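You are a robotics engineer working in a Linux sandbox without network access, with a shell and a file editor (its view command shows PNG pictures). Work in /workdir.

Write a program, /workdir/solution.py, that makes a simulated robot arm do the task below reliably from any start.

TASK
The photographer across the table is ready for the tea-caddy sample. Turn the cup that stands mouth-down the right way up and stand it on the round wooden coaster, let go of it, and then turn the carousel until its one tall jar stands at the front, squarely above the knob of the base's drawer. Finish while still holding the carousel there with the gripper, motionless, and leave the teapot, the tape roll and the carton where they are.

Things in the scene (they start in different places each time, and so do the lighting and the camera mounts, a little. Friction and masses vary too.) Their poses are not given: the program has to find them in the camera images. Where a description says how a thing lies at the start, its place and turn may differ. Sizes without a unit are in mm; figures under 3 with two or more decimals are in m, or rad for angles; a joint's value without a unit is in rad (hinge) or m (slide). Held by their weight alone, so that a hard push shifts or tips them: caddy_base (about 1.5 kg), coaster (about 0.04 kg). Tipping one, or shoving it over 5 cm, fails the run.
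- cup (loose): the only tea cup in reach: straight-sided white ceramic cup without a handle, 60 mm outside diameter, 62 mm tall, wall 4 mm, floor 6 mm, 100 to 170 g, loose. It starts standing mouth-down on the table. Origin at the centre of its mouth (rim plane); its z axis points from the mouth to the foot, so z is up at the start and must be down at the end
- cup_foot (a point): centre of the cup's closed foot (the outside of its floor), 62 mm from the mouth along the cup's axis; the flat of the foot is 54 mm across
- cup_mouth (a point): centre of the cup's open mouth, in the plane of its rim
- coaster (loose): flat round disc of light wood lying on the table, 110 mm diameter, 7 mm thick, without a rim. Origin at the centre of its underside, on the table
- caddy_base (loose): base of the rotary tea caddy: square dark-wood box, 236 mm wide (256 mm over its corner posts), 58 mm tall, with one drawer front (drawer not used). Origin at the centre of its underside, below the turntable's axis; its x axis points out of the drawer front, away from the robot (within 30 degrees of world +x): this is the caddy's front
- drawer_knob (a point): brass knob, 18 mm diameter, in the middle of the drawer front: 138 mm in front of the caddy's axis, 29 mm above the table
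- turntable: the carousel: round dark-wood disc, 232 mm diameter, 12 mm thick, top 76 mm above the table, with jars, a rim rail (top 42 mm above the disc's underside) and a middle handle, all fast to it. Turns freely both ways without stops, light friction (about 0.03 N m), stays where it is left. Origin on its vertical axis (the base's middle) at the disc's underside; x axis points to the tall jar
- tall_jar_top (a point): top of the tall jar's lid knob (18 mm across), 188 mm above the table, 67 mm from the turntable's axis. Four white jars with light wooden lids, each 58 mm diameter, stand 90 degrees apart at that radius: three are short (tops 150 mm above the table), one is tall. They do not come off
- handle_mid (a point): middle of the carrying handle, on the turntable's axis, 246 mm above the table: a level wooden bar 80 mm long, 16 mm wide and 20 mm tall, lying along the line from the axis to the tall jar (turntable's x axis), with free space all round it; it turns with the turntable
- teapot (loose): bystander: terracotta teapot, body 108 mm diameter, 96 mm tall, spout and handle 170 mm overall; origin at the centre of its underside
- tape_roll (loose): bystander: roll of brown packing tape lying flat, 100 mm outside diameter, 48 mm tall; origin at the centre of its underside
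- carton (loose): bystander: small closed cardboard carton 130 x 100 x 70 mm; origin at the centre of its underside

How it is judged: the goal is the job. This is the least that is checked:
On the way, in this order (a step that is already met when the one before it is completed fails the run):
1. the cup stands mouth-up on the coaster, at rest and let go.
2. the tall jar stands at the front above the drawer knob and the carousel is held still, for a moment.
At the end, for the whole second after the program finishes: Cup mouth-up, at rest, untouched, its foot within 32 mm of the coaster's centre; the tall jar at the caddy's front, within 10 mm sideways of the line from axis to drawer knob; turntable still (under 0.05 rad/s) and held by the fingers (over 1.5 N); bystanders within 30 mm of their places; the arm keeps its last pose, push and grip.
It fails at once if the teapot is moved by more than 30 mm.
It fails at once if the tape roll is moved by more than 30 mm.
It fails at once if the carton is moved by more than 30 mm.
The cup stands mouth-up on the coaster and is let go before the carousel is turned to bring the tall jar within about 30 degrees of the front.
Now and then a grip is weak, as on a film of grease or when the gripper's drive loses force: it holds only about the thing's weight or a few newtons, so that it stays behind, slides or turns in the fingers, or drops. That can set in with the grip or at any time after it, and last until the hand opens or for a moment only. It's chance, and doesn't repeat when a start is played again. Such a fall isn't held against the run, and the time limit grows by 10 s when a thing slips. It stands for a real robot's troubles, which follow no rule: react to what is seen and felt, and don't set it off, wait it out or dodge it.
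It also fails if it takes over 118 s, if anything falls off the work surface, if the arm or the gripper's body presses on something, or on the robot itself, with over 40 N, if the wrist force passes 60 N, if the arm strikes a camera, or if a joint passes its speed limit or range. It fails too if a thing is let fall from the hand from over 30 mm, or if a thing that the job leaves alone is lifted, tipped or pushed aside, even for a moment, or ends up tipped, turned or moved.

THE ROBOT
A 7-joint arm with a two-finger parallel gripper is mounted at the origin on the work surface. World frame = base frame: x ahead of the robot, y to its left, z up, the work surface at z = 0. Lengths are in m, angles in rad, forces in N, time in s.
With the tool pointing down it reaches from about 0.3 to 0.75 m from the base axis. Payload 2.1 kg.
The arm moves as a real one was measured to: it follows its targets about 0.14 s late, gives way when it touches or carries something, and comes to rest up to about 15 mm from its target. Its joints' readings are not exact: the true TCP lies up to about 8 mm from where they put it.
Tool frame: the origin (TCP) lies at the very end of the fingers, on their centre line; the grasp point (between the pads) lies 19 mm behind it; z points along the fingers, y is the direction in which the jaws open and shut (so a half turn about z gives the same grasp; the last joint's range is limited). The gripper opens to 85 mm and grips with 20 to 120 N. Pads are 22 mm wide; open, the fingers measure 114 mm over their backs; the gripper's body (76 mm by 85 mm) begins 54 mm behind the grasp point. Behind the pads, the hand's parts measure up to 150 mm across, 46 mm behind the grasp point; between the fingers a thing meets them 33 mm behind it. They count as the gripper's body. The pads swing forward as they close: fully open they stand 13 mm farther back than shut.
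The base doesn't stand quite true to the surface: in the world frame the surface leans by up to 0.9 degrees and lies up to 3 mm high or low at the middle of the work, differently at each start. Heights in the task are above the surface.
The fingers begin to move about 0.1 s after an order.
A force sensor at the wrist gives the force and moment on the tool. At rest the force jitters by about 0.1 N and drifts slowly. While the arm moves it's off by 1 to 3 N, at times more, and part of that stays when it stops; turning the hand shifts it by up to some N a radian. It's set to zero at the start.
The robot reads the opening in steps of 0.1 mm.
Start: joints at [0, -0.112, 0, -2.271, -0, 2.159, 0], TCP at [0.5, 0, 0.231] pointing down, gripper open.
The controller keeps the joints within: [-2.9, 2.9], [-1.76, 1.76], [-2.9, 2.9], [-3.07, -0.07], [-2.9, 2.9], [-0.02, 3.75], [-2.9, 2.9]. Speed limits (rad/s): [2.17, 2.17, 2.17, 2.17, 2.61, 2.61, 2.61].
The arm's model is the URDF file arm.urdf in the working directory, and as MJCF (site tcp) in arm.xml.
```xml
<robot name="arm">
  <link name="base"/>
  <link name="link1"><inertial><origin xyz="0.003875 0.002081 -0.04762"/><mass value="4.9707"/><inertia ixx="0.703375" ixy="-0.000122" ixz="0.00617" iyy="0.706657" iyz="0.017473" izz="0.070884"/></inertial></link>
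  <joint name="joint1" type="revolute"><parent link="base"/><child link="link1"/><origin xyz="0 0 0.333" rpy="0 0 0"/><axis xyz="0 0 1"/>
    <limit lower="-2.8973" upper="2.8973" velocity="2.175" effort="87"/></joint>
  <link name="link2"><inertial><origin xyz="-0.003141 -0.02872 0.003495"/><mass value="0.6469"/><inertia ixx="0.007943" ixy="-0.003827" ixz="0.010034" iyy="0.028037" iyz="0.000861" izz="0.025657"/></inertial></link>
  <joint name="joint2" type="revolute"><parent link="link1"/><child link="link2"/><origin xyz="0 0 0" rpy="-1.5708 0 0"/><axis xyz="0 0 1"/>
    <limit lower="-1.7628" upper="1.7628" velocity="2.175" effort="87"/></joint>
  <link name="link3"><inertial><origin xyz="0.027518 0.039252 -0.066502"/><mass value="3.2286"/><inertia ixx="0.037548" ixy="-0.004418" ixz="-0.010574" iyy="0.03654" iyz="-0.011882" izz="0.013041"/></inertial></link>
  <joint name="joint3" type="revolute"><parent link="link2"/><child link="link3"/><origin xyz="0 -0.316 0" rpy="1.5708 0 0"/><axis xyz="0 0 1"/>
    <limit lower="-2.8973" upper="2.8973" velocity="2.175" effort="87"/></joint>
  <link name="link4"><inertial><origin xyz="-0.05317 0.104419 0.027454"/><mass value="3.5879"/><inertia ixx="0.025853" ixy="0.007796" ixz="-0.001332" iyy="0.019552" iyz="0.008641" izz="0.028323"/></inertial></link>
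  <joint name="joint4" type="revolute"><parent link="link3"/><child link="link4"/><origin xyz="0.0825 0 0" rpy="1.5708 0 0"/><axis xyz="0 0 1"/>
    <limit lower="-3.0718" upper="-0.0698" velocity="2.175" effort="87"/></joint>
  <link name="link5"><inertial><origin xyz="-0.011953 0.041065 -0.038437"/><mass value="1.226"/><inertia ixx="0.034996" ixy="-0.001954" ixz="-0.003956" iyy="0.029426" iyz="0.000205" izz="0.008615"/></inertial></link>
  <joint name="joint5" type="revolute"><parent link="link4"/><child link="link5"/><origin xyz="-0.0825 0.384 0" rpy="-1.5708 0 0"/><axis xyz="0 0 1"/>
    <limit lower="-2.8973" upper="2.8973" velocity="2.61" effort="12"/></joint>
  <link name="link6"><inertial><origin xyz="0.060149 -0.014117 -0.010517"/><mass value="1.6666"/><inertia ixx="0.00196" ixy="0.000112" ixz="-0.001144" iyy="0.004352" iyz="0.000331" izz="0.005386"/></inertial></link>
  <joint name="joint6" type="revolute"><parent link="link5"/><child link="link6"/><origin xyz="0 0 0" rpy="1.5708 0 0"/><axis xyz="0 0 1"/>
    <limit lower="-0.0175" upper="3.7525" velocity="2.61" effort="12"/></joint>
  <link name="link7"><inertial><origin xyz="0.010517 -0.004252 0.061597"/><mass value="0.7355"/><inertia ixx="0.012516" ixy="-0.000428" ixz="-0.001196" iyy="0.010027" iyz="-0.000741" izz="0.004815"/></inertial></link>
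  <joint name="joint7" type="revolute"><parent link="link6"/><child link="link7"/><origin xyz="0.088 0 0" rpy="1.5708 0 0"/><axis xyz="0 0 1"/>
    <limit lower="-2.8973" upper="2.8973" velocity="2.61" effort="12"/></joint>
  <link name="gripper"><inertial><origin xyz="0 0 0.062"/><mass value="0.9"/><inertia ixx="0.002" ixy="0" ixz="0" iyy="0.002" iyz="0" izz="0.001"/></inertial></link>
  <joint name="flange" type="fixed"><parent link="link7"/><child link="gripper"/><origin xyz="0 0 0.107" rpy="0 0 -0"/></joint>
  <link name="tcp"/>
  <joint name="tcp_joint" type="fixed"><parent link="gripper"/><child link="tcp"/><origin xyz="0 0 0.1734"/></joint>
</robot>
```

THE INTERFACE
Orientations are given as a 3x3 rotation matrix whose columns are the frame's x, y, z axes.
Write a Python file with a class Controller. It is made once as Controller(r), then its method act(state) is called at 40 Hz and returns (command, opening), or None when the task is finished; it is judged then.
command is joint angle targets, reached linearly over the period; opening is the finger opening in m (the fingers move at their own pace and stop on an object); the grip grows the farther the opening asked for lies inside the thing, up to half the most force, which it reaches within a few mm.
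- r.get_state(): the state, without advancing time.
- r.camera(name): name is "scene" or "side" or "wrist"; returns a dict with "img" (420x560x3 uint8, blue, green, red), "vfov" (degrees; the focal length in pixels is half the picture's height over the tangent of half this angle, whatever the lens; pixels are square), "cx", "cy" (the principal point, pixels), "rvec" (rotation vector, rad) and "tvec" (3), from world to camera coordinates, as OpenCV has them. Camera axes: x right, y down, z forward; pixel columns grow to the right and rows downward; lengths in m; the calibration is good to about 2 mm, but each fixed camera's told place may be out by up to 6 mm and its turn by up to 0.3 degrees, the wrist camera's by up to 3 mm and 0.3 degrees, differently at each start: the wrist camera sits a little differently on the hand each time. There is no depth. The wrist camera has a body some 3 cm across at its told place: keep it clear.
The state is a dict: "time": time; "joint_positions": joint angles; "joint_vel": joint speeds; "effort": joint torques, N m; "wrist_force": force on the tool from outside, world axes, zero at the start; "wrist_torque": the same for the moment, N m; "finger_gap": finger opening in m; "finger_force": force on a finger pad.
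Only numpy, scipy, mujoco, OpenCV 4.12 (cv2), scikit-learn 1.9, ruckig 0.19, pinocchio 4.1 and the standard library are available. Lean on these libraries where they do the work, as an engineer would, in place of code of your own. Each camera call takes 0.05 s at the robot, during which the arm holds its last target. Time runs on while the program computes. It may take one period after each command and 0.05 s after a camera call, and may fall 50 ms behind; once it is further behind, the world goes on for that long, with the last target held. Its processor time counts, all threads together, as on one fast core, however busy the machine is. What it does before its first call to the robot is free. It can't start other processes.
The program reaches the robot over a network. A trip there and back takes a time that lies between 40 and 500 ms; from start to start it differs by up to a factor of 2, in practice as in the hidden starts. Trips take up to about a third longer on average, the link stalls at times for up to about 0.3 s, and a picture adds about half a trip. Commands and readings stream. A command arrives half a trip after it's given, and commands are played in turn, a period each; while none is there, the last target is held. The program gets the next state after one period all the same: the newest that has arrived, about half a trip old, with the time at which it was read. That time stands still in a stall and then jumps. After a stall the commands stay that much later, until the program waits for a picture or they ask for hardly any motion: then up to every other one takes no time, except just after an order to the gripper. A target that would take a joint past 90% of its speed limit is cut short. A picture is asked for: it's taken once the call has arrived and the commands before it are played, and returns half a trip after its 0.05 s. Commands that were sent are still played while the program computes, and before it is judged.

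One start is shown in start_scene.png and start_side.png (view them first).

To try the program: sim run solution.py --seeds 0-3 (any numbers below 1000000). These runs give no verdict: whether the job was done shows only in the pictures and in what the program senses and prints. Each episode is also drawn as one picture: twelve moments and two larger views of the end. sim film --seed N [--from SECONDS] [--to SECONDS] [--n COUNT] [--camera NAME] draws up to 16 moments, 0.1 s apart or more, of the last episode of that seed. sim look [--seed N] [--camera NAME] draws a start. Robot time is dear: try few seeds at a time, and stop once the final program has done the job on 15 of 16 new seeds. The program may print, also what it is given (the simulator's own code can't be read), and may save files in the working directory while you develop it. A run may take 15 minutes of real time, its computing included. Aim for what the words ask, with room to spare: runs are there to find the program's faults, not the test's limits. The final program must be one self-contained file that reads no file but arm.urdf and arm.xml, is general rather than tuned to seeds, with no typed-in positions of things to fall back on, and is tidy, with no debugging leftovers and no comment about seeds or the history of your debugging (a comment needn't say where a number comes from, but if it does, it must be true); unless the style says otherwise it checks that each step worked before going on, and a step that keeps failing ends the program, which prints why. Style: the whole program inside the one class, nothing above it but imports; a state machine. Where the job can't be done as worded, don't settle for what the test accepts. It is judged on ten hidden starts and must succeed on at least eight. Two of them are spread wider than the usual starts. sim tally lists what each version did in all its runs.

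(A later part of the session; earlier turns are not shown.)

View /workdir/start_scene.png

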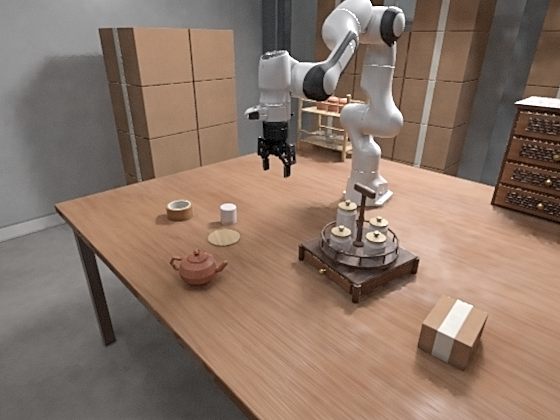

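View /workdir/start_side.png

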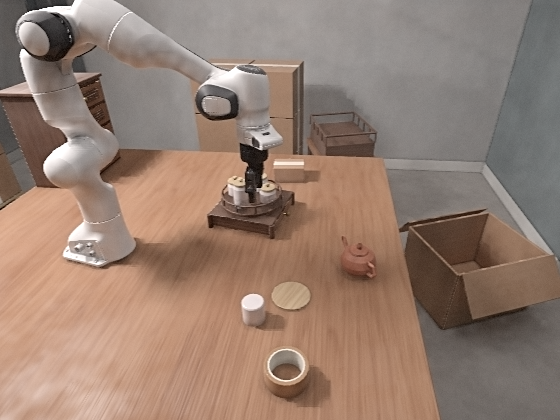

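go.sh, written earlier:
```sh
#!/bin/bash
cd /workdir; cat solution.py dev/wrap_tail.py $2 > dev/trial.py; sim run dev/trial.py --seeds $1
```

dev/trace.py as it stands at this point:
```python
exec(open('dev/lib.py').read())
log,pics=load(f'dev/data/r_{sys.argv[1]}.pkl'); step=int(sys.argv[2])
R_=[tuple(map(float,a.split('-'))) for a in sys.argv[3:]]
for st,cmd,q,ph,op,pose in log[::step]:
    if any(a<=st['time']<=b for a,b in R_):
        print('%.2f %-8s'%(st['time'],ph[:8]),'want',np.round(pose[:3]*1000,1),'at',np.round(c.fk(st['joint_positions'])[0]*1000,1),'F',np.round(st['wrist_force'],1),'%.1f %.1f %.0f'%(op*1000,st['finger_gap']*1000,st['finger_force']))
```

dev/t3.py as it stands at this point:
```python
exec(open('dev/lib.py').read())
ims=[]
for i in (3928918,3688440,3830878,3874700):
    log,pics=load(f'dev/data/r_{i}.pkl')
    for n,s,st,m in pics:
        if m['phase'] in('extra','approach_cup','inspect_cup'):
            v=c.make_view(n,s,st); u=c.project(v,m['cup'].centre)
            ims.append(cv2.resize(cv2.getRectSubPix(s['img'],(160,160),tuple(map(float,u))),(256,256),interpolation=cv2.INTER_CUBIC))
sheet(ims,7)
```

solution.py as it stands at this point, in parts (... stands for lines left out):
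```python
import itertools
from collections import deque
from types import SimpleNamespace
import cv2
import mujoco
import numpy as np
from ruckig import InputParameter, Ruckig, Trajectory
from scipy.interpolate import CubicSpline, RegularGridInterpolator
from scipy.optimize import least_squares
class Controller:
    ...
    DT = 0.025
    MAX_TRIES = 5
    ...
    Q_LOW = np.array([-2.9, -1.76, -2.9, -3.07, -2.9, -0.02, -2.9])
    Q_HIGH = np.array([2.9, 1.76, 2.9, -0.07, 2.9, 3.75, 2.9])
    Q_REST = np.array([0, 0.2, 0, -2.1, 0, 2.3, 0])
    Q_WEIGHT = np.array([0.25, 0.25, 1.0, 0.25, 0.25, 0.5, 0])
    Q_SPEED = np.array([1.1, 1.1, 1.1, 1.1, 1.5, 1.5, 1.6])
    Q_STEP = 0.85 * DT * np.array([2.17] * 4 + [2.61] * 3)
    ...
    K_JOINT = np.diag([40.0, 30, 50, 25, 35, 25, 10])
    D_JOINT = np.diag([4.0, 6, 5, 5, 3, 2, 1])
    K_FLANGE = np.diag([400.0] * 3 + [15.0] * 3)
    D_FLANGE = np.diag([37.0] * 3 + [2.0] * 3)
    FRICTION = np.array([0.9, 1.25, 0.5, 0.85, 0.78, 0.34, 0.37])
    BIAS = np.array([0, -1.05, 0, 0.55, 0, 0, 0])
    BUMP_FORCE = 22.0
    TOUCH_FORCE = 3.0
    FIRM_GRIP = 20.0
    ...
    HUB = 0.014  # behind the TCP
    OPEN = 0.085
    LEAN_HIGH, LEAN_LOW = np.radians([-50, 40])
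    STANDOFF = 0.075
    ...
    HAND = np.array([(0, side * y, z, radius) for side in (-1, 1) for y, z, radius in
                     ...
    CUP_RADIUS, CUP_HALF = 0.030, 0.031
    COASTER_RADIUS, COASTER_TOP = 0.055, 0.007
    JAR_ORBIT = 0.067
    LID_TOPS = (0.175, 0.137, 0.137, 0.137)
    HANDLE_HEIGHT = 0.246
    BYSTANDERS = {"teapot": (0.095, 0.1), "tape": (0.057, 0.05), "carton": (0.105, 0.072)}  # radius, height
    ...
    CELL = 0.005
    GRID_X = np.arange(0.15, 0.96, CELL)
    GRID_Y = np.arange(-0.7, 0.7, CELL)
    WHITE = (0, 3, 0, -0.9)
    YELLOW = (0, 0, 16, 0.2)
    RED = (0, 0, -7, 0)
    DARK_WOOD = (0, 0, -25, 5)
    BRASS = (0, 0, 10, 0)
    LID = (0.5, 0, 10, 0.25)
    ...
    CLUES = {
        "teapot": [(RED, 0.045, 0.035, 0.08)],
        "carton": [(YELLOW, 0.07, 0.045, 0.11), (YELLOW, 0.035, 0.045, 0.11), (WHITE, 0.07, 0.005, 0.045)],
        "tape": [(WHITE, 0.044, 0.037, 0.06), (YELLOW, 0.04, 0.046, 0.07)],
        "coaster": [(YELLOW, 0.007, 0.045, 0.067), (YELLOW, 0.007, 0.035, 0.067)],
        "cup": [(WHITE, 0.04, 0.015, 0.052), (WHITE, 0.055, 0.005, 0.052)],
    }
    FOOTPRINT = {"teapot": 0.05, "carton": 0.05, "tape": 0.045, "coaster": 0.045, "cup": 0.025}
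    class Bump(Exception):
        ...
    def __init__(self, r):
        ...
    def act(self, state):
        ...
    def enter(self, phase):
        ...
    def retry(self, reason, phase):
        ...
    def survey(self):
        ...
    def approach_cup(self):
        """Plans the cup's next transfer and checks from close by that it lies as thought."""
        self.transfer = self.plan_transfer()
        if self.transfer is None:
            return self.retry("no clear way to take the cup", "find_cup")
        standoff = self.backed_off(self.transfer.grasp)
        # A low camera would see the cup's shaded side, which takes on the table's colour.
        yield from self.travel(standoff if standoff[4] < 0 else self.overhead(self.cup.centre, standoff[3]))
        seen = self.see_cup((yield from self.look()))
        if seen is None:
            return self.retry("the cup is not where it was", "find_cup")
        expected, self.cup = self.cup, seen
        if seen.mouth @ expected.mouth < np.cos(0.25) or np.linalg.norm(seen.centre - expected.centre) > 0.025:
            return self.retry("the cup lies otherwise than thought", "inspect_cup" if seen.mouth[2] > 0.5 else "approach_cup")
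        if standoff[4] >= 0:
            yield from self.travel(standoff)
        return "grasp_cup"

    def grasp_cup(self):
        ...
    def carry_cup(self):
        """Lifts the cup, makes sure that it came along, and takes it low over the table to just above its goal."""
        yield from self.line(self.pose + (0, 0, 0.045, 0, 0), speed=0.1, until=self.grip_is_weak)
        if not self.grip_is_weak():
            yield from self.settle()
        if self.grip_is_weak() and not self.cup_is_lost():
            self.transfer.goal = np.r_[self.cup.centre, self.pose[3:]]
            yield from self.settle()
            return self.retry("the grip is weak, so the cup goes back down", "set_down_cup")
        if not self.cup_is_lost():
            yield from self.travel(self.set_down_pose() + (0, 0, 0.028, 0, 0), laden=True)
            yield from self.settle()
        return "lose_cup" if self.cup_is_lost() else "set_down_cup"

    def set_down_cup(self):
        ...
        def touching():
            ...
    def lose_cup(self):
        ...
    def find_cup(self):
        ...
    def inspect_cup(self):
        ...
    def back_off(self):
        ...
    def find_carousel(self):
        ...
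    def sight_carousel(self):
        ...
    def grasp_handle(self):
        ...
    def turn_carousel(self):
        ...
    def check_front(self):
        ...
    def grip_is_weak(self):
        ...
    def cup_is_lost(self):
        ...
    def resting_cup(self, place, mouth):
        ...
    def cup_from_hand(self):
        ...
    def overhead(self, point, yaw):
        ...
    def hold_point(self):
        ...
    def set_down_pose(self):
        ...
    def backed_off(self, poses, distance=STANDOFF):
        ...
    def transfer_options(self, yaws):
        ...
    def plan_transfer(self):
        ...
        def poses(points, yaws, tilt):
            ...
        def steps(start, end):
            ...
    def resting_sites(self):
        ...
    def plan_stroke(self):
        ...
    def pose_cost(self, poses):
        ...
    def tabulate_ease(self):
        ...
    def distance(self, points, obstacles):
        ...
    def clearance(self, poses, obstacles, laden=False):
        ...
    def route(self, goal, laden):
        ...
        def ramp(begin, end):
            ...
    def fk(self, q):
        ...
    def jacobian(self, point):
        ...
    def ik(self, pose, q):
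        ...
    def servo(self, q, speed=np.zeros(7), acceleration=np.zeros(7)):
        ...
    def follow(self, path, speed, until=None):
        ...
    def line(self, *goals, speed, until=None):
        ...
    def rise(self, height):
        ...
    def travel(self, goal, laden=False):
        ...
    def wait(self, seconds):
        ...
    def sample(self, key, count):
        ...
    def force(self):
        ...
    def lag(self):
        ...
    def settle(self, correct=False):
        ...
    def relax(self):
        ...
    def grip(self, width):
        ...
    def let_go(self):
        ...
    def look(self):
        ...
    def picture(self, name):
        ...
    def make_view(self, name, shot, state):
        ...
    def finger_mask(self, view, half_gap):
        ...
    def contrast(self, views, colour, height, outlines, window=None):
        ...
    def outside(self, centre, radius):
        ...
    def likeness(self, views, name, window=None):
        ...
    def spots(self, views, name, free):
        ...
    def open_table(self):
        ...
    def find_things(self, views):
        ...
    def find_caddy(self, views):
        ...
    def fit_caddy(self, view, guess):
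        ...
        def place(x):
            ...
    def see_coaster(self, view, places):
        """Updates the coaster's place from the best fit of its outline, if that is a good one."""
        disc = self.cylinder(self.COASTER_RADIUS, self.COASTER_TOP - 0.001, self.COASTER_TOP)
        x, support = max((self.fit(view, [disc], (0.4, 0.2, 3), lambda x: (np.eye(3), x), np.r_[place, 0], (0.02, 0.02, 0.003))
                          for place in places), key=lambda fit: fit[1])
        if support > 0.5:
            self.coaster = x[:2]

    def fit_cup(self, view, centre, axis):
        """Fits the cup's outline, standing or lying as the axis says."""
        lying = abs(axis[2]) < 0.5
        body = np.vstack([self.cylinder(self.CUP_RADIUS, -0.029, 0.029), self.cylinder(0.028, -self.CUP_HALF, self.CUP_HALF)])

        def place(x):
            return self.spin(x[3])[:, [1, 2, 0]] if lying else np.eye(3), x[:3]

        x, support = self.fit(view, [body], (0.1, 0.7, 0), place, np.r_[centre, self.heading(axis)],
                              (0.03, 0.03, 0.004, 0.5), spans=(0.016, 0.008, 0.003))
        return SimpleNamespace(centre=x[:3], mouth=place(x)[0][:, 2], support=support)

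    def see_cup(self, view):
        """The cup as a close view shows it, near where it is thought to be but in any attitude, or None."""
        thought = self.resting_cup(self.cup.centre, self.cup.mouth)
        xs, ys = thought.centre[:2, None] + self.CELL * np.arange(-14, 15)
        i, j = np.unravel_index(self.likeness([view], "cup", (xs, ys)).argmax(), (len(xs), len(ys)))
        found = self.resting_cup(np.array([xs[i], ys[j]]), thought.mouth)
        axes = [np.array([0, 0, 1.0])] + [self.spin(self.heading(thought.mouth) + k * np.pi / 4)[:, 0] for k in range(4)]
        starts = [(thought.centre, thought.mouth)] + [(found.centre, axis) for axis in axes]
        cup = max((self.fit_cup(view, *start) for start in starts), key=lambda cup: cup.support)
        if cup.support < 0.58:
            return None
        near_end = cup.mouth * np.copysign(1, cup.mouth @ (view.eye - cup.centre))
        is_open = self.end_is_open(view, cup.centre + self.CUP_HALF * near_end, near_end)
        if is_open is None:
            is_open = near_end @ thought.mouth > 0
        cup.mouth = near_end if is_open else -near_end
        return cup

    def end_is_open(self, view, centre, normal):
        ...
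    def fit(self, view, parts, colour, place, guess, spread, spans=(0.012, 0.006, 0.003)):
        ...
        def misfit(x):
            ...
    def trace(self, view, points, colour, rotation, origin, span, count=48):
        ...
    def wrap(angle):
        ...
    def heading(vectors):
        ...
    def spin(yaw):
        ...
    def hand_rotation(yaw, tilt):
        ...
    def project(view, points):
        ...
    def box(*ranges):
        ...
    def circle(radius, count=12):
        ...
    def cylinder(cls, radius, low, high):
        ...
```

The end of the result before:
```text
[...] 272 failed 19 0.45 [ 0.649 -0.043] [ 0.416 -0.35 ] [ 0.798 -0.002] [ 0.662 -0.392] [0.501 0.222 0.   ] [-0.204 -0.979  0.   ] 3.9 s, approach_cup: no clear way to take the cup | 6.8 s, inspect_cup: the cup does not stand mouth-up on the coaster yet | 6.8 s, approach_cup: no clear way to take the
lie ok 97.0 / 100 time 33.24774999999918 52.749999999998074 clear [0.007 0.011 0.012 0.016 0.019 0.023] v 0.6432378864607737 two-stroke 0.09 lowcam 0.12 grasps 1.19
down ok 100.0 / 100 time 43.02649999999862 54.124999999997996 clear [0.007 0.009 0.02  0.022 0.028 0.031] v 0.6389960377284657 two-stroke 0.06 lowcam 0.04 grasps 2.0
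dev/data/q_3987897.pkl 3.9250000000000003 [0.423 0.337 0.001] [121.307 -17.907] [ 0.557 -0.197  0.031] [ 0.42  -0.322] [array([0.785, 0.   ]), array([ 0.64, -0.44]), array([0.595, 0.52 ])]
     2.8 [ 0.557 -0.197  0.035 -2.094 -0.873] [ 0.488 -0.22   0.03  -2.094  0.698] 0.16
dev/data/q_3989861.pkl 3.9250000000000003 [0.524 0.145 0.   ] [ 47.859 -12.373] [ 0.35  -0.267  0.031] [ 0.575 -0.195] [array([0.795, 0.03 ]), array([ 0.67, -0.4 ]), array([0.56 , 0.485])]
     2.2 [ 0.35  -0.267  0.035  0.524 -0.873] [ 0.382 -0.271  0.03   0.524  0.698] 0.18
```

```bash
cd /workdir; cat > dev/hook_drop.py <<'E'
_B2=Controller
class Controller(_B2):
    carries=0; drop_until=-1; dropped=False
    def enter(s,p):
        s.carries+=p=='carry_cup'; super().enter(p)
    def act(s,st):
        out=super().act(st)
        if out and s.phase=='carry_cup' and not s.dropped:
            k=int(abs(s.coaster[0])*1e5); which=WHICH
            u=(s.pose[4]-s.transfer.grasp[4])/(s.transfer.goal[4]-s.transfer.grasp[4]+1e-9)
            if s.carries==which and u>FRAC: s.dropped=True; s.drop_until=st['time']+.5; print('INJECT drop',st['time'])
        return (out[0],.07) if out and st['time']<s.drop_until else out
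E
(echo "WHICH=1;FRAC=.3"; cat dev/hook_drop.py) > dev/h1.py; (echo "WHICH=2;FRAC=.25"; cat dev/hook_drop.py) > dev/h2.py
cat > dev/h3.py <<'E'
_B2=Controller
class Controller(_B2):
    def transfer_options(s,y):
        o=super().transfer_options(y); return [a for a in o if a[2]>0 and a[0]==0]+[a for a in o if a[0]>0]
E
dev/go.sh 20-21 dev/h1.py | cut -c1-200; dev/go.sh 22-23 dev/h2.py | cut -c1-200; dev/go.sh 24-25 dev/h3.py | cut -c1-200
```

```text
seed 20: ran (47.23 s, 0.68 s of it while the program computed)
  peaks (forces smoothed over 0.04 s; joint_speed as a share of its limit): {'wrist_N': 7.47, 'joint_speed': 0.72}
  printed:
    0.0 > survey 
    5.0 > approach_cup 
    8.3 > grasp_cup cup (centre=([ 0.5927, -0.2144,  0.035 ]), mouth=([-0., -0., -1.]), support=(0.9608818693213103)) coaster [ 0.4636 -0.366 ] (cost=(3.3774909713663313), grasp=([ 0.6016, -0.2144,  0
    11.1 > carry_cup 
    INJECT drop 13.125
    14.8 > lose_cup 
    15.8 s, lose_cup: the cup slipped from the fingers
    15.8 > find_cup 
    18.3 > inspect_cup 
    20.4 s, inspect_cup: the cup does not stand mouth-up on the coaster yet
    20.4 > approach_cup 
    22.0 > grasp_cup cup (centre=([ 0.5383, -0.1113,  0.0378]), mouth=([0., 0., 1.]), support=(0.9069589910968606)) coaster [ 0.4604 -0.3675] (cost=(1.1262321970468407), grasp=([ 0.5383, -0.1114,  0.0
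    24.9 > carry_cup 
    28.6 > set_down_cup 
    33.1 > inspect_cup 
    34.1 > sight_carousel cup (centre=([ 0.4626, -0.3659,  0.0465]), mouth=([0., 0., 1.]), support=(0.8507292570067184)) coaster [ 0.4598 -0.3686]
    39.1 > grasp_handle (axis=([0.447 , 0.2629, 0.0008]), jar=(2.739539697470944), front=(0.027714578714547473), support=(0.8835750735148823)) -2.710936457560209
    42.0 > turn_carousel 
    44.3 > check_front 
    45.7 s: done, the tall jar is 0.0 degrees from the front
    45.7 > done (axis=([0.447 , 0.2629, 0.0008]), jar=(0.03341169193812164), front=(0.03297427752419358), support=(0.8835750735148823)) 0
    id 3780014
seed 21: ran (50.39 s, 0.68 s of it while the program computed)
  peaks (forces smoothed over 0.04 s; joint_speed as a share of its limit): {'wrist_N': 5.7, 'joint_speed': 0.65}
  printed:
    0.0 > survey 
    5.3 > approach_cup 
    8.3 > grasp_cup cup (centre=([ 0.5582, -0.2654,  0.0339]), mouth=([-0., -0., -1.]), support=(0.8773539895656787)) coaster [ 0.6716 -0.0837] (cost=(6.841537710811232), grasp=([ 0.5631, -0.2677,  0.
    12.1 > carry_cup 
    INJECT drop 14.2
    15.6 > lose_cup 
    16.6 s, lose_cup: the cup slipped from the fingers
    16.6 > find_cup 
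    19.2 > inspect_cup 
    21.3 s, inspect_cup: the cup does not stand mouth-up on the coaster yet
    21.3 > approach_cup 
    23.8 > grasp_cup cup (centre=([ 0.4871, -0.3687,  0.041 ]), mouth=([0., 0., 1.]), support=(0.9608406682299441)) coaster [ 0.6712 -0.0855] (cost=(4.991906575295367), grasp=([ 0.4867, -0.3691,  0.03
    27.1 > carry_cup 
    32.1 > set_down_cup 
    36.7 > inspect_cup 
    37.9 > sight_carousel cup (centre=([ 0.673 , -0.0851,  0.0435]), mouth=([0., 0., 1.]), support=(0.9339705796978676)) coaster [ 0.6677 -0.0832]
    42.3 > grasp_handle (axis=([0.5414, 0.1429, 0.004 ]), jar=(3.340629122091692), front=(-0.4110452712865082), support=(0.9138475189000572)) 2.5327916983327317
    45.2 > turn_carousel 
    47.4 > check_front 
    48.8 s: done, the tall jar is 0.1 degrees from the front
    48.8 > done (axis=([0.5414, 0.1429, 0.004 ]), jar=(5.873075429423216), front=(-0.40874449678618036), support=(0.9138475189000572)) 0
    id 3603426
seed 20 drawn, picture: /workdir/pics/film_30_20.png
seed 21 drawn, picture: /workdir/pics/film_30_21.png
2 run
seed 22: ran (75.31 s, 0.78 s of it while the program computed)
  peaks (forces smoothed over 0.04 s; joint_speed as a share of its limit): {'wrist_N': 8.79, 'joint_speed': 0.71}
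  printed:
    0.0 > survey 
    5.4 > approach_cup 
    8.6 > grasp_cup cup (centre=([ 0.5337, -0.1099,  0.0276]), mouth=([-0., -0., -1.]), support=(0.9806237744843851)) coaster [ 0.5071 -0.2895] (cost=(2.651366109002047), grasp=([ 0.5382, -0.1084,  0.
    11.8 > carry_cup 
    15.8 > set_down_cup 
    20.5 > approach_cup 
    22.8 > grasp_cup cup (centre=([ 0.5226, -0.1565,  0.0281]), mouth=([-0.26  , -0.9656,  0.    ]), support=(0.955660058205338)) coaster [ 0.5071 -0.2895] (cost=(0.9648054253145343), grasp=([ 0.5254,
    26.2 > carry_cup 
    INJECT drop 28.1583
    29.9 > lose_cup 
    30.9 s, lose_cup: the cup slipped from the fingers
    30.9 > find_cup 
    33.5 > inspect_cup 
    35.6 s, inspect_cup: the cup does not stand mouth-up on the coaster yet
    35.6 > approach_cup 
    37.5 > grasp_cup cup (centre=([ 0.5128, -0.234 ,  0.0345]), mouth=([-0.1365, -0.9906,  0.    ]), support=(0.670285532823811)) coaster [ 0.505  -0.2937] (cost=(2.719122062098837), grasp=([ 0.5145, 
    41.2 > carry_cup 
    45.2 > set_down_cup 
    49.6 > inspect_cup 
    51.5 > sight_carousel cup (centre=([ 0.5086, -0.3017,  0.0402]), mouth=([0., 0., 1.]), support=(0.7702507020122041)) coaster [ 0.5049 -0.294 ]
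    56.3 > grasp_handle (axis=([ 0.4592,  0.1938, -0.0004]), jar=(3.105024950956123), front=(0.1592971804078614), support=(0.9369823256084423)) -1.474847530418477
    59.3 > turn_carousel 
    63.6 > sight_carousel cup (centre=([ 0.5086, -0.3017,  0.0402]), mouth=([0., 0., 1.]), support=(0.7702507020122041)) coaster [ 0.5049 -0.294 ]
    67.9 > grasp_handle (axis=([ 0.4592,  0.1937, -0.0006]), jar=(1.6330630362057397), front=(0.15555599034550716), support=(0.9369823256084423)) -1.4708802401297847
    70.7 > turn_carousel 
    72.4 > check_front 
    73.8 s: done, the tall jar is 0.2 degrees from the front
    73.8 > done (axis=([ 0.4592,  0.1937, -0.0006]), jar=(0.15688275562846035), front=(0.15421149855291064), support=(0.9369823256084423)) 0
    id 3890891
seed 23: ran (66.03 s, 0.82 s of it while the program computed)
  peaks (forces smoothed over 0.04 s; joint_speed as a share of its limit): {'wrist_N': 6.51, 'joint_speed': 0.66}
  printed:
    0.0 > survey 
    5.6 > approach_cup 
    9.2 > grasp_cup cup (centre=([ 0.6224, -0.2366,  0.0357]), mouth=([-0., -0., -1.]), support=(0.9049781421122797)) coaster [ 0.5015 -0.2288] (cost=(4.1611115730955195), grasp=([ 0.6324, -0.2422,  0
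    12.6 > carry_cup 
    17.0 > set_down_cup 
    21.3 > approach_cup 
    23.7 > grasp_cup cup (centre=([ 0.443 , -0.3488,  0.035 ]), mouth=([0.5042, 0.8636, 0.    ]), support=(0.9023133467360118)) coaster [ 0.5015 -0.2288] (cost=(0.7692070008021906), grasp=([ 0.4458, -
    27.1 > carry_cup 
    INJECT drop 29.225
    31.1 > lose_cup 
    32.0 s, lose_cup: the cup slipped from the fingers
    32.0 > find_cup 
    35.0 > inspect_cup 
    37.1 s, inspect_cup: the cup does not stand mouth-up on the coaster yet
    37.1 > approach_cup 
    39.0 > grasp_cup cup (centre=([ 0.4783, -0.2801,  0.0423]), mouth=([0.5262, 0.8503, 0.    ]), support=(0.6088661909314769)) coaster [ 0.4981 -0.229 ] (cost=(0.45563104844906244), grasp=([ 0.475 , 
    43.0 > carry_cup 
    46.9 > set_down_cup 
    50.8 > inspect_cup 
    52.6 > sight_carousel cup (centre=([ 0.5062, -0.2173,  0.0479]), mouth=([0., 0., 1.]), support=(0.9488458331766444)) coaster [ 0.4986 -0.2272]
    57.7 > grasp_handle (axis=([0.5521, 0.297 , 0.0057]), jar=(3.46943645402553), front=(-0.3896209698622883), support=(0.8378619860058757)) 2.4263260940076403
    60.8 > turn_carousel 
    62.9 > check_front 
    64.5 s: done, the tall jar is 0.6 degrees from the front
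    64.5 > done (axis=([0.5521, 0.297 , 0.0057]), jar=(5.888875314937398), front=(-0.3839668685366118), support=(0.8378619860058757)) 0
    id 3640843
seed 22 drawn, picture: /workdir/pics/film_32_22.png
seed 23 drawn, picture: /workdir/pics/film_32_23.png
2 run
seed 24: ran (51.34 s, 0.53 s of it while the program computed)
  peaks (forces smoothed over 0.04 s; joint_speed as a share of its limit): {'wrist_N': 6.43, 'joint_speed': 0.67}
  printed:
    0.0 > survey 
    5.1 > approach_cup 
    9.0 > grasp_cup cup (centre=([ 0.5016, -0.2673,  0.0268]), mouth=([-0., -0., -1.]), support=(0.9541252813491287)) coaster [ 0.5964 -0.0968] (cost=(5.838900134163773), grasp=([ 0.5038, -0.2722,  0.
    12.2 > carry_cup 
    16.2 > set_down_cup 
    20.9 > approach_cup 
    24.1 > grasp_cup cup (centre=([ 0.5036, -0.1806,  0.0288]), mouth=([0.2672, 0.9637, 0.    ]), support=(0.9441049075811797)) coaster [ 0.5964 -0.0968] (cost=(3.7815408607201384), grasp=([ 0.5101, -
    27.7 > carry_cup 
    31.5 > set_down_cup 
    36.1 > inspect_cup 
    37.9 > sight_carousel cup (centre=([ 0.5972, -0.0925,  0.0403]), mouth=([0., 0., 1.]), support=(0.8046858800003971)) coaster [ 0.5953 -0.0895]
    43.0 > grasp_handle (axis=([0.469 , 0.2807, 0.0041]), jar=(3.4499653270727357), front=(0.008517643307713913), support=(0.8416491907434164)) 2.842756706620767
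    46.0 > turn_carousel 
    48.4 > check_front 
    49.8 s: done, the tall jar is 0.3 degrees from the front
    49.8 > done (axis=([0.469 , 0.2807, 0.0041]), jar=(6.287494281170184), front=(0.008685662971898373), support=(0.8416491907434164)) 0
    id 3867929
seed 25: ran (52.43 s, 0.53 s of it while the program computed)
  peaks (forces smoothed over 0.04 s; joint_speed as a share of its limit): {'wrist_N': 6.0, 'joint_speed': 0.63}
  printed:
    0.0 > survey 
    5.5 > approach_cup 
    9.5 > grasp_cup cup (centre=([ 0.4973, -0.1471,  0.0324]), mouth=([-0., -0., -1.]), support=(0.9332033712484588)) coaster [ 0.6508 -0.0822] (cost=(5.902967985368146), grasp=([ 0.5042, -0.1489,  0.
    12.8 > carry_cup 
    16.7 > set_down_cup 
    21.5 > approach_cup 
    24.6 > grasp_cup cup (centre=([ 0.5297, -0.1151,  0.0331]), mouth=([0.2561, 0.9667, 0.    ]), support=(0.9754172160456994)) coaster [ 0.6508 -0.0822] (cost=(4.471964575908707), grasp=([ 0.5377, -0
    28.0 > carry_cup 
    32.9 > set_down_cup 
    38.2 > inspect_cup 
    40.6 > sight_carousel cup (centre=([ 0.6522, -0.0792,  0.0416]), mouth=([0., 0., 1.]), support=(0.7646204465422182)) coaster [ 0.6448 -0.0762]
    45.2 > grasp_handle (axis=([0.4907, 0.2528, 0.0029]), jar=(0.6787624367156653), front=(-0.12985758584271362), support=(0.9533243093756506)) -0.8086058023833242
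    48.2 > turn_carousel 
    49.4 > check_front 
    50.9 s: done, the tall jar is 0.0 degrees from the front
    50.9 > done (axis=([0.4907, 0.2528, 0.0029]), jar=(-0.12824651442632204), front=(-0.1289637763829921), support=(0.9533243093756506)) 0
    id 3779641
seed 24 drawn, picture: /workdir/pics/film_34_24.png
seed 25 drawn, picture: /workdir/pics/film_34_25.png
2 run
```

```bash
cd /workdir; cat > dev/t5.py <<'E'
exec(open('dev/lib.py').read())
ims=[]
for i in sys.argv[1:]:
    log,pics=load(f'dev/data/r_{i}.pkl')
    for n,s,st,m in pics:
        if m['phase'] in('approach_cup','inspect_cup'):
            v=c.make_view(n,s,st); c.cup=m['cup']; c.coaster=m['coaster']; f=c.see_cup(v); u=c.project(v,f.centre); im=s['img'].copy()
            B=np.linalg.svd(f.mouth[None])[2]; pts=f.centre+c.cylinder(.03,-.031,.031)@B[[1,2,0]]
            for p in c.project(v,pts)[::2]: cv2.circle(im,tuple(map(int,np.rint(p))),0,(0,255,0))
            im=cv2.resize(cv2.getRectSubPix(im,(170,170),tuple(map(float,u))),(255,255),interpolation=cv2.INTER_CUBIC); cv2.putText(im,'%s %.0f %.2f'%(i[:3],st['time'],f.support),(3,14),0,.5,(255,0,0)); ims.append(im)
sheet(ims,7)
E
python dev/t5.py 3780014 3603426 3890891 3640843 3867929 3779641; sim film --seed 20 --from 12.8 --to 15.8 --n 16 --camera side; sim tally | tail -4
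```

View /workdir/dev/m.png

```text
picture: /workdir/pics/part_1_20.png
version 6, dev/trial.py: 2 runs, on seeds 20-21; peak wrist force 8 N, highest fall 17 mm, largest shift of a thing to be left alone 0 mm
version 7, dev/trial.py: 2 runs, on seeds 22-23; peak wrist force 9 N, highest fall 18 mm, largest shift of a thing to be left alone 0 mm
version 8, dev/trial.py: 2 runs, on seeds 24-25; peak wrist force 6 N, highest fall 0 mm, largest shift of a thing to be left alone 0 mm
The program as it stands hasn't run.
```

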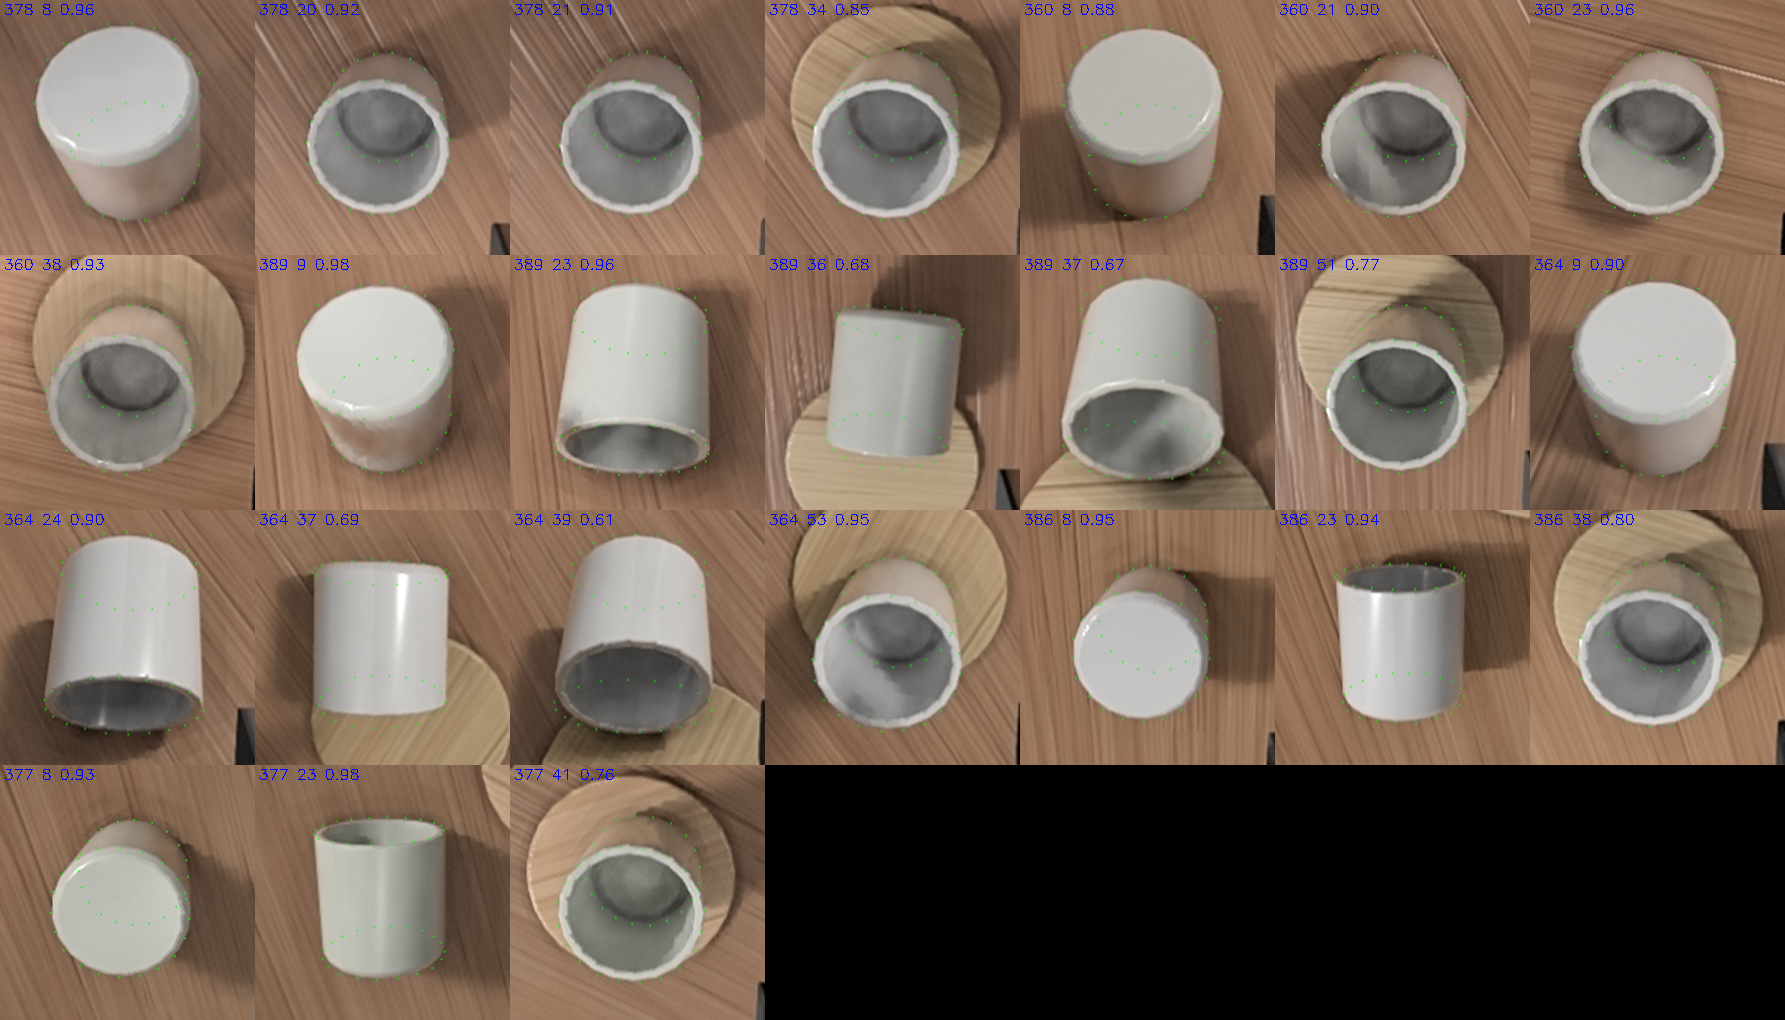

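```bash
cd /workdir; python - <<'E'
s=open('solution.py').read()
def rep(a,b):
    global s
    assert s.count(a)==1,(s.count(a),a)
    s=s.replace(a,b)
def between(a,b,new):
    global s
    i=s.index(a); j=s.index(b,i); s=s[:i]+new+s[j:]
between("    def fit_cup","    def see_cup",'''    def fit_cup(self, view, centre, axis, lean=0.001):
        """Fits the cup's outline, standing or lying as the axis says, give or take a lean."""
        lying = abs(axis[2]) < 0.5
        attitude = self.spin(self.heading(axis))[:, [1, 2, 0]] if lying else np.eye(3)
        body = np.vstack([self.cylinder(self.CUP_RADIUS, -0.029, 0.029), self.cylinder(0.028, -self.CUP_HALF, self.CUP_HALF)])

        def place(x):
            return attitude @ cv2.Rodrigues(np.r_[x[3:], 0])[0], x[:3]

        x, support = self.fit(view, [body], (0.1, 0.7, 0), place, np.r_[centre, 0, 0],
                              (0.03, 0.03, 0.004, lean, 0.5 if lying else lean), spans=(0.016, 0.008, 0.003))
        return SimpleNamespace(centre=x[:3], mouth=place(x)[0][:, 2], support=support)

''')
rep('''        if cup.support < 0.58:
            return None
''','''        if cup.support < 0.75 and 0.025 < np.linalg.norm(cup.centre[:2] - self.coaster) < 0.1:
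            propped = self.fit_cup(view, cup.centre, cup.mouth, lean=0.1)  # on the coaster's edge
            cup = max(cup, propped, key=lambda cup: cup.support)
        if cup.support < 0.58:
            return None
''')
rep("self.transfer.goal = np.r_[self.cup.centre, self.pose[3:]]","self.transfer.goal = np.r_[self.cup_from_hand().centre, self.pose[3:]]")
rep("if seen.mouth @ expected.mouth < np.cos(0.25) or","if seen.mouth @ expected.mouth < np.cos(0.3) or")
open('solution.py','w').write(s)
E
cat > dev/t6.py <<'E'
exec(open('dev/lib.py').read())
for f in sorted(glob.glob('dev/data/r_*.pkl')):
    log,pics=load(f); out=[]
    for n,s,st,m in pics:
        if m['phase'] in('approach_cup','inspect_cup','extra'):
            v=c.make_view(n,s,st); c.cup=m['cup']; c.coaster=m['coaster'][:2]; t0=time.time(); g=c.see_cup(v); dt=time.time()-t0
            # with the opposite belief, does the picture still tell the mouth?
            c.cup=NS(centre=m['cup'].centre+[.025,-.025,0],mouth=-m['cup'].mouth); h=c.see_cup(v)
            out.append('%.2f/z%.2f%s%s'%(g.support,g.mouth[2],'' if g.mouth@m['cup'].mouth>.9 else '!','' if h and h.mouth@g.mouth>.9 else '?' if h else 'N'))
    print(f[11:-4],' '.join(out),'%.2f'%dt,'minq6 %.2f'%min(l[2][5] for l in log))
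E
python dev/t6.py
cat > dev/h4.py <<'E'
_B2=Controller
class Controller(_B2):
    # mimic a weak drive by holding the jaws at the thing's width until the hand is opened
    weak=None; used=(); carries=0
    def enter(s,p):
        s.carries+=p=='carry_cup'; super().enter(p)
    def act(s,st):
        out=super().act(st)
        if not out: return out
        if s.phase=='carry_cup' and s.carries==2 and 'c' not in s.used and s.pose[2]>.05: s.used+=('c',); s.weak=.0602; print('INJECT weak',st['time'])
        if s.phase=='turn_carousel' and 't' not in s.used: s.used+=('t',); s.weak=.021; print('INJECT weak',st['time'])
        if s.weak and s.opening>s.weak: s.weak=None
        return (out[0],s.weak or out[1])
E
dev/go.sh 26-27 dev/h4.py | cut -c1-160
```

```text
3537106 0.97/z-1.00 0.97/z-0.00? 0.14 minq6 1.49
3603426 0.88/z-1.00 0.90/z1.00! 0.96/z1.00 0.93/z1.00 0.15 minq6 1.49
3640843 0.91/z-1.00 0.90/z-0.00 0.86/z0.16!? 0.90/z0.31 0.95/z1.00 0.10 minq6 1.49
3688440 0.98/z-1.00 0.81/z-1.00 0.98/z-0.00 0.93/z0.00? 0.93/z0.00? 0.92/z0.00 0.93/z1.00 0.10 minq6 1.49
3779641 0.93/z-1.00 0.98/z-0.00? 0.76/z1.00 0.11 minq6 1.49
3780014 0.96/z-1.00 0.92/z1.00! 0.91/z1.00 0.85/z1.00 0.14 minq6 1.49
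3830878 0.99/z-1.00 0.88/z-1.00 0.93/z-0.00 0.98/z0.00? 0.97/z0.00? 0.90/z-0.00 0.88/z1.00 0.14 minq6 1.49
3867929 0.96/z-1.00 0.94/z-0.00 0.81/z1.00 0.16 minq6 1.49
3874700 0.97/z-1.00 0.79/z-1.00 0.98/z-0.00 0.96/z0.00? 0.98/z0.00? 0.92/z-0.00 0.83/z1.00 0.13 minq6 1.49
3890891 0.98/z-1.00 0.96/z-0.00 0.82/z0.17!? 0.96/z0.28 0.77/z1.00 0.13 minq6 1.49
3928918 0.97/z-1.00 0.97/z-1.00 0.96/z-0.00 0.97/z-0.00? 0.96/z-0.00? 0.94/z-0.00 0.91/z1.00 0.10 minq6 1.49
seed 26: ran (78.23 s, 0.84 s of it while the program computed)
  peaks (forces smoothed over 0.04 s; joint_speed as a share of its limit): {'wrist_N': 8.86, 'joint_speed': 0.65}
  printed:
    0.0 > survey 
    5.6 > approach_cup 
    9.2 > grasp_cup cup (centre=([ 0.587 , -0.2678,  0.0281]), mouth=([ 0.0002,  0.0001, -1.    ]), support=(0.9717386239400477)) coaster [ 0.4329 -0.3421] (cos
    12.8 > carry_cup 
    17.3 > set_down_cup 
    21.9 > approach_cup 
    24.3 > grasp_cup cup (centre=([ 0.5244, -0.2296,  0.0273]), mouth=([ 0.2517,  0.9678, -0.    ]), support=(0.9620192509507639)) coaster [ 0.4329 -0.3421] (co
    28.5 > carry_cup 
    29.0 s, carry_cup: the grip is weak, so the cup goes back down
    29.0 > set_down_cup 
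    33.7 > approach_cup 
    35.3 > grasp_cup cup (centre=([ 0.5317, -0.2341,  0.027 ]), mouth=([ 0.2556,  0.9668, -0.    ]), support=(0.9529283777807661)) coaster [ 0.4329 -0.3421] (co
    39.5 > carry_cup 
    43.5 > set_down_cup 
    48.2 > inspect_cup 
    50.0 > sight_carousel cup (centre=([ 0.4363, -0.3414,  0.0424]), mouth=([-0.0001,  0.0001,  1.    ]), support=(0.9046012452587228)) coaster [ 0.4301 -0.3399
    55.1 > grasp_handle (axis=([ 0.4698,  0.2136, -0.0005]), jar=(4.813747050738996), front=(0.2102712308759717), support=(0.9463131750850918)) 1.68095020947685
    58.4 > turn_carousel 
    INJECT weak 58.35
    60.0 > check_front 
    64.0 s, check_front: the carousel is not firmly held
    64.0 > find_carousel 
    66.5 > sight_carousel cup (centre=([ 0.4363, -0.3414,  0.0424]), mouth=([-0.0001,  0.0001,  1.    ]), support=(0.9046012452587228)) coaster [ 0.4301 -0.3399
    71.2 > grasp_handle (axis=([ 0.4701,  0.2137, -0.0006]), jar=(0.053760447237303555), front=(0.20872366344951043), support=(0.9252124753852277)) 0.1498144356
    74.3 > turn_carousel 
    74.9 > check_front 
    76.6 s: done, the tall jar is 0.4 degrees from the front
    76.6 > done (axis=([ 0.4701,  0.2137, -0.0006]), jar=(0.20404395031656675), front=(0.21179364916608298), support=(0.9252124753852277)) 0
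    id 3871751
seed 27: ran (61.91 s, 0.65 s of it while the program computed)
  peaks (forces smoothed over 0.04 s; joint_speed as a share of its limit): {'wrist_N': 9.85, 'joint_speed': 0.66}
  printed:
    0.0 > survey 
    5.1 > approach_cup 
    8.5 > grasp_cup cup (centre=([ 0.6078, -0.0832,  0.0301]), mouth=([ 0.0002,  0.    , -1.    ]), support=(0.9547388359533313)) coaster [ 0.5811 -0.3705] (cos
    11.3 > carry_cup 
    15.1 > set_down_cup 
    19.5 > approach_cup 
    21.7 > grasp_cup cup (centre=([ 0.5136, -0.2191,  0.0278]), mouth=([-0.502 , -0.8649, -0.0001]), support=(0.9561307297418473)) coaster [ 0.5811 -0.3705] (co
    25.1 > carry_cup 
    INJECT weak 25.6083
    29.4 > set_down_cup 
    34.3 > inspect_cup 
    36.6 > sight_carousel cup (centre=([ 0.5856, -0.369 ,  0.0388]), mouth=([-0.0002, -0.    ,  1.    ]), support=(0.8176397490174226)) coaster [ 0.5822 -0.3745
    41.4 > grasp_handle (axis=([0.5511, 0.1393, 0.0033]), jar=(4.978542396039444), front=(-0.17849657759023158), support=(0.8754423503327544)) 1.132752426000290
    44.4 > turn_carousel 
    INJECT weak 44.3667
    45.7 > check_front 
    49.3 s, check_front: the carousel is not firmly held
    49.3 > find_carousel 
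    51.5 > sight_carousel cup (centre=([ 0.5856, -0.369 ,  0.0388]), mouth=([-0.0002, -0.    ,  1.    ]), support=(0.8176397490174226)) coaster [ 0.5822 -0.3745
    55.6 > grasp_handle (axis=([0.5512, 0.1393, 0.0023]), jar=(6.174381759403854), front=(-0.17082783058738715), support=(0.924067423088705)) -0.060586869336186
    58.5 > turn_carousel 
    59.0 > check_front 
    60.4 s: done, the tall jar is 0.0 degrees from the front
    60.4 > done (axis=([0.5512, 0.1393, 0.0023]), jar=(6.115544033851664), front=(-0.1672738377578494), support=(0.924067423088705)) 0
    id 3773773
seed 26 drawn, picture: /workdir/pics/film_36_26.png
seed 27 drawn, picture: /workdir/pics/film_36_27.png
2 run
```

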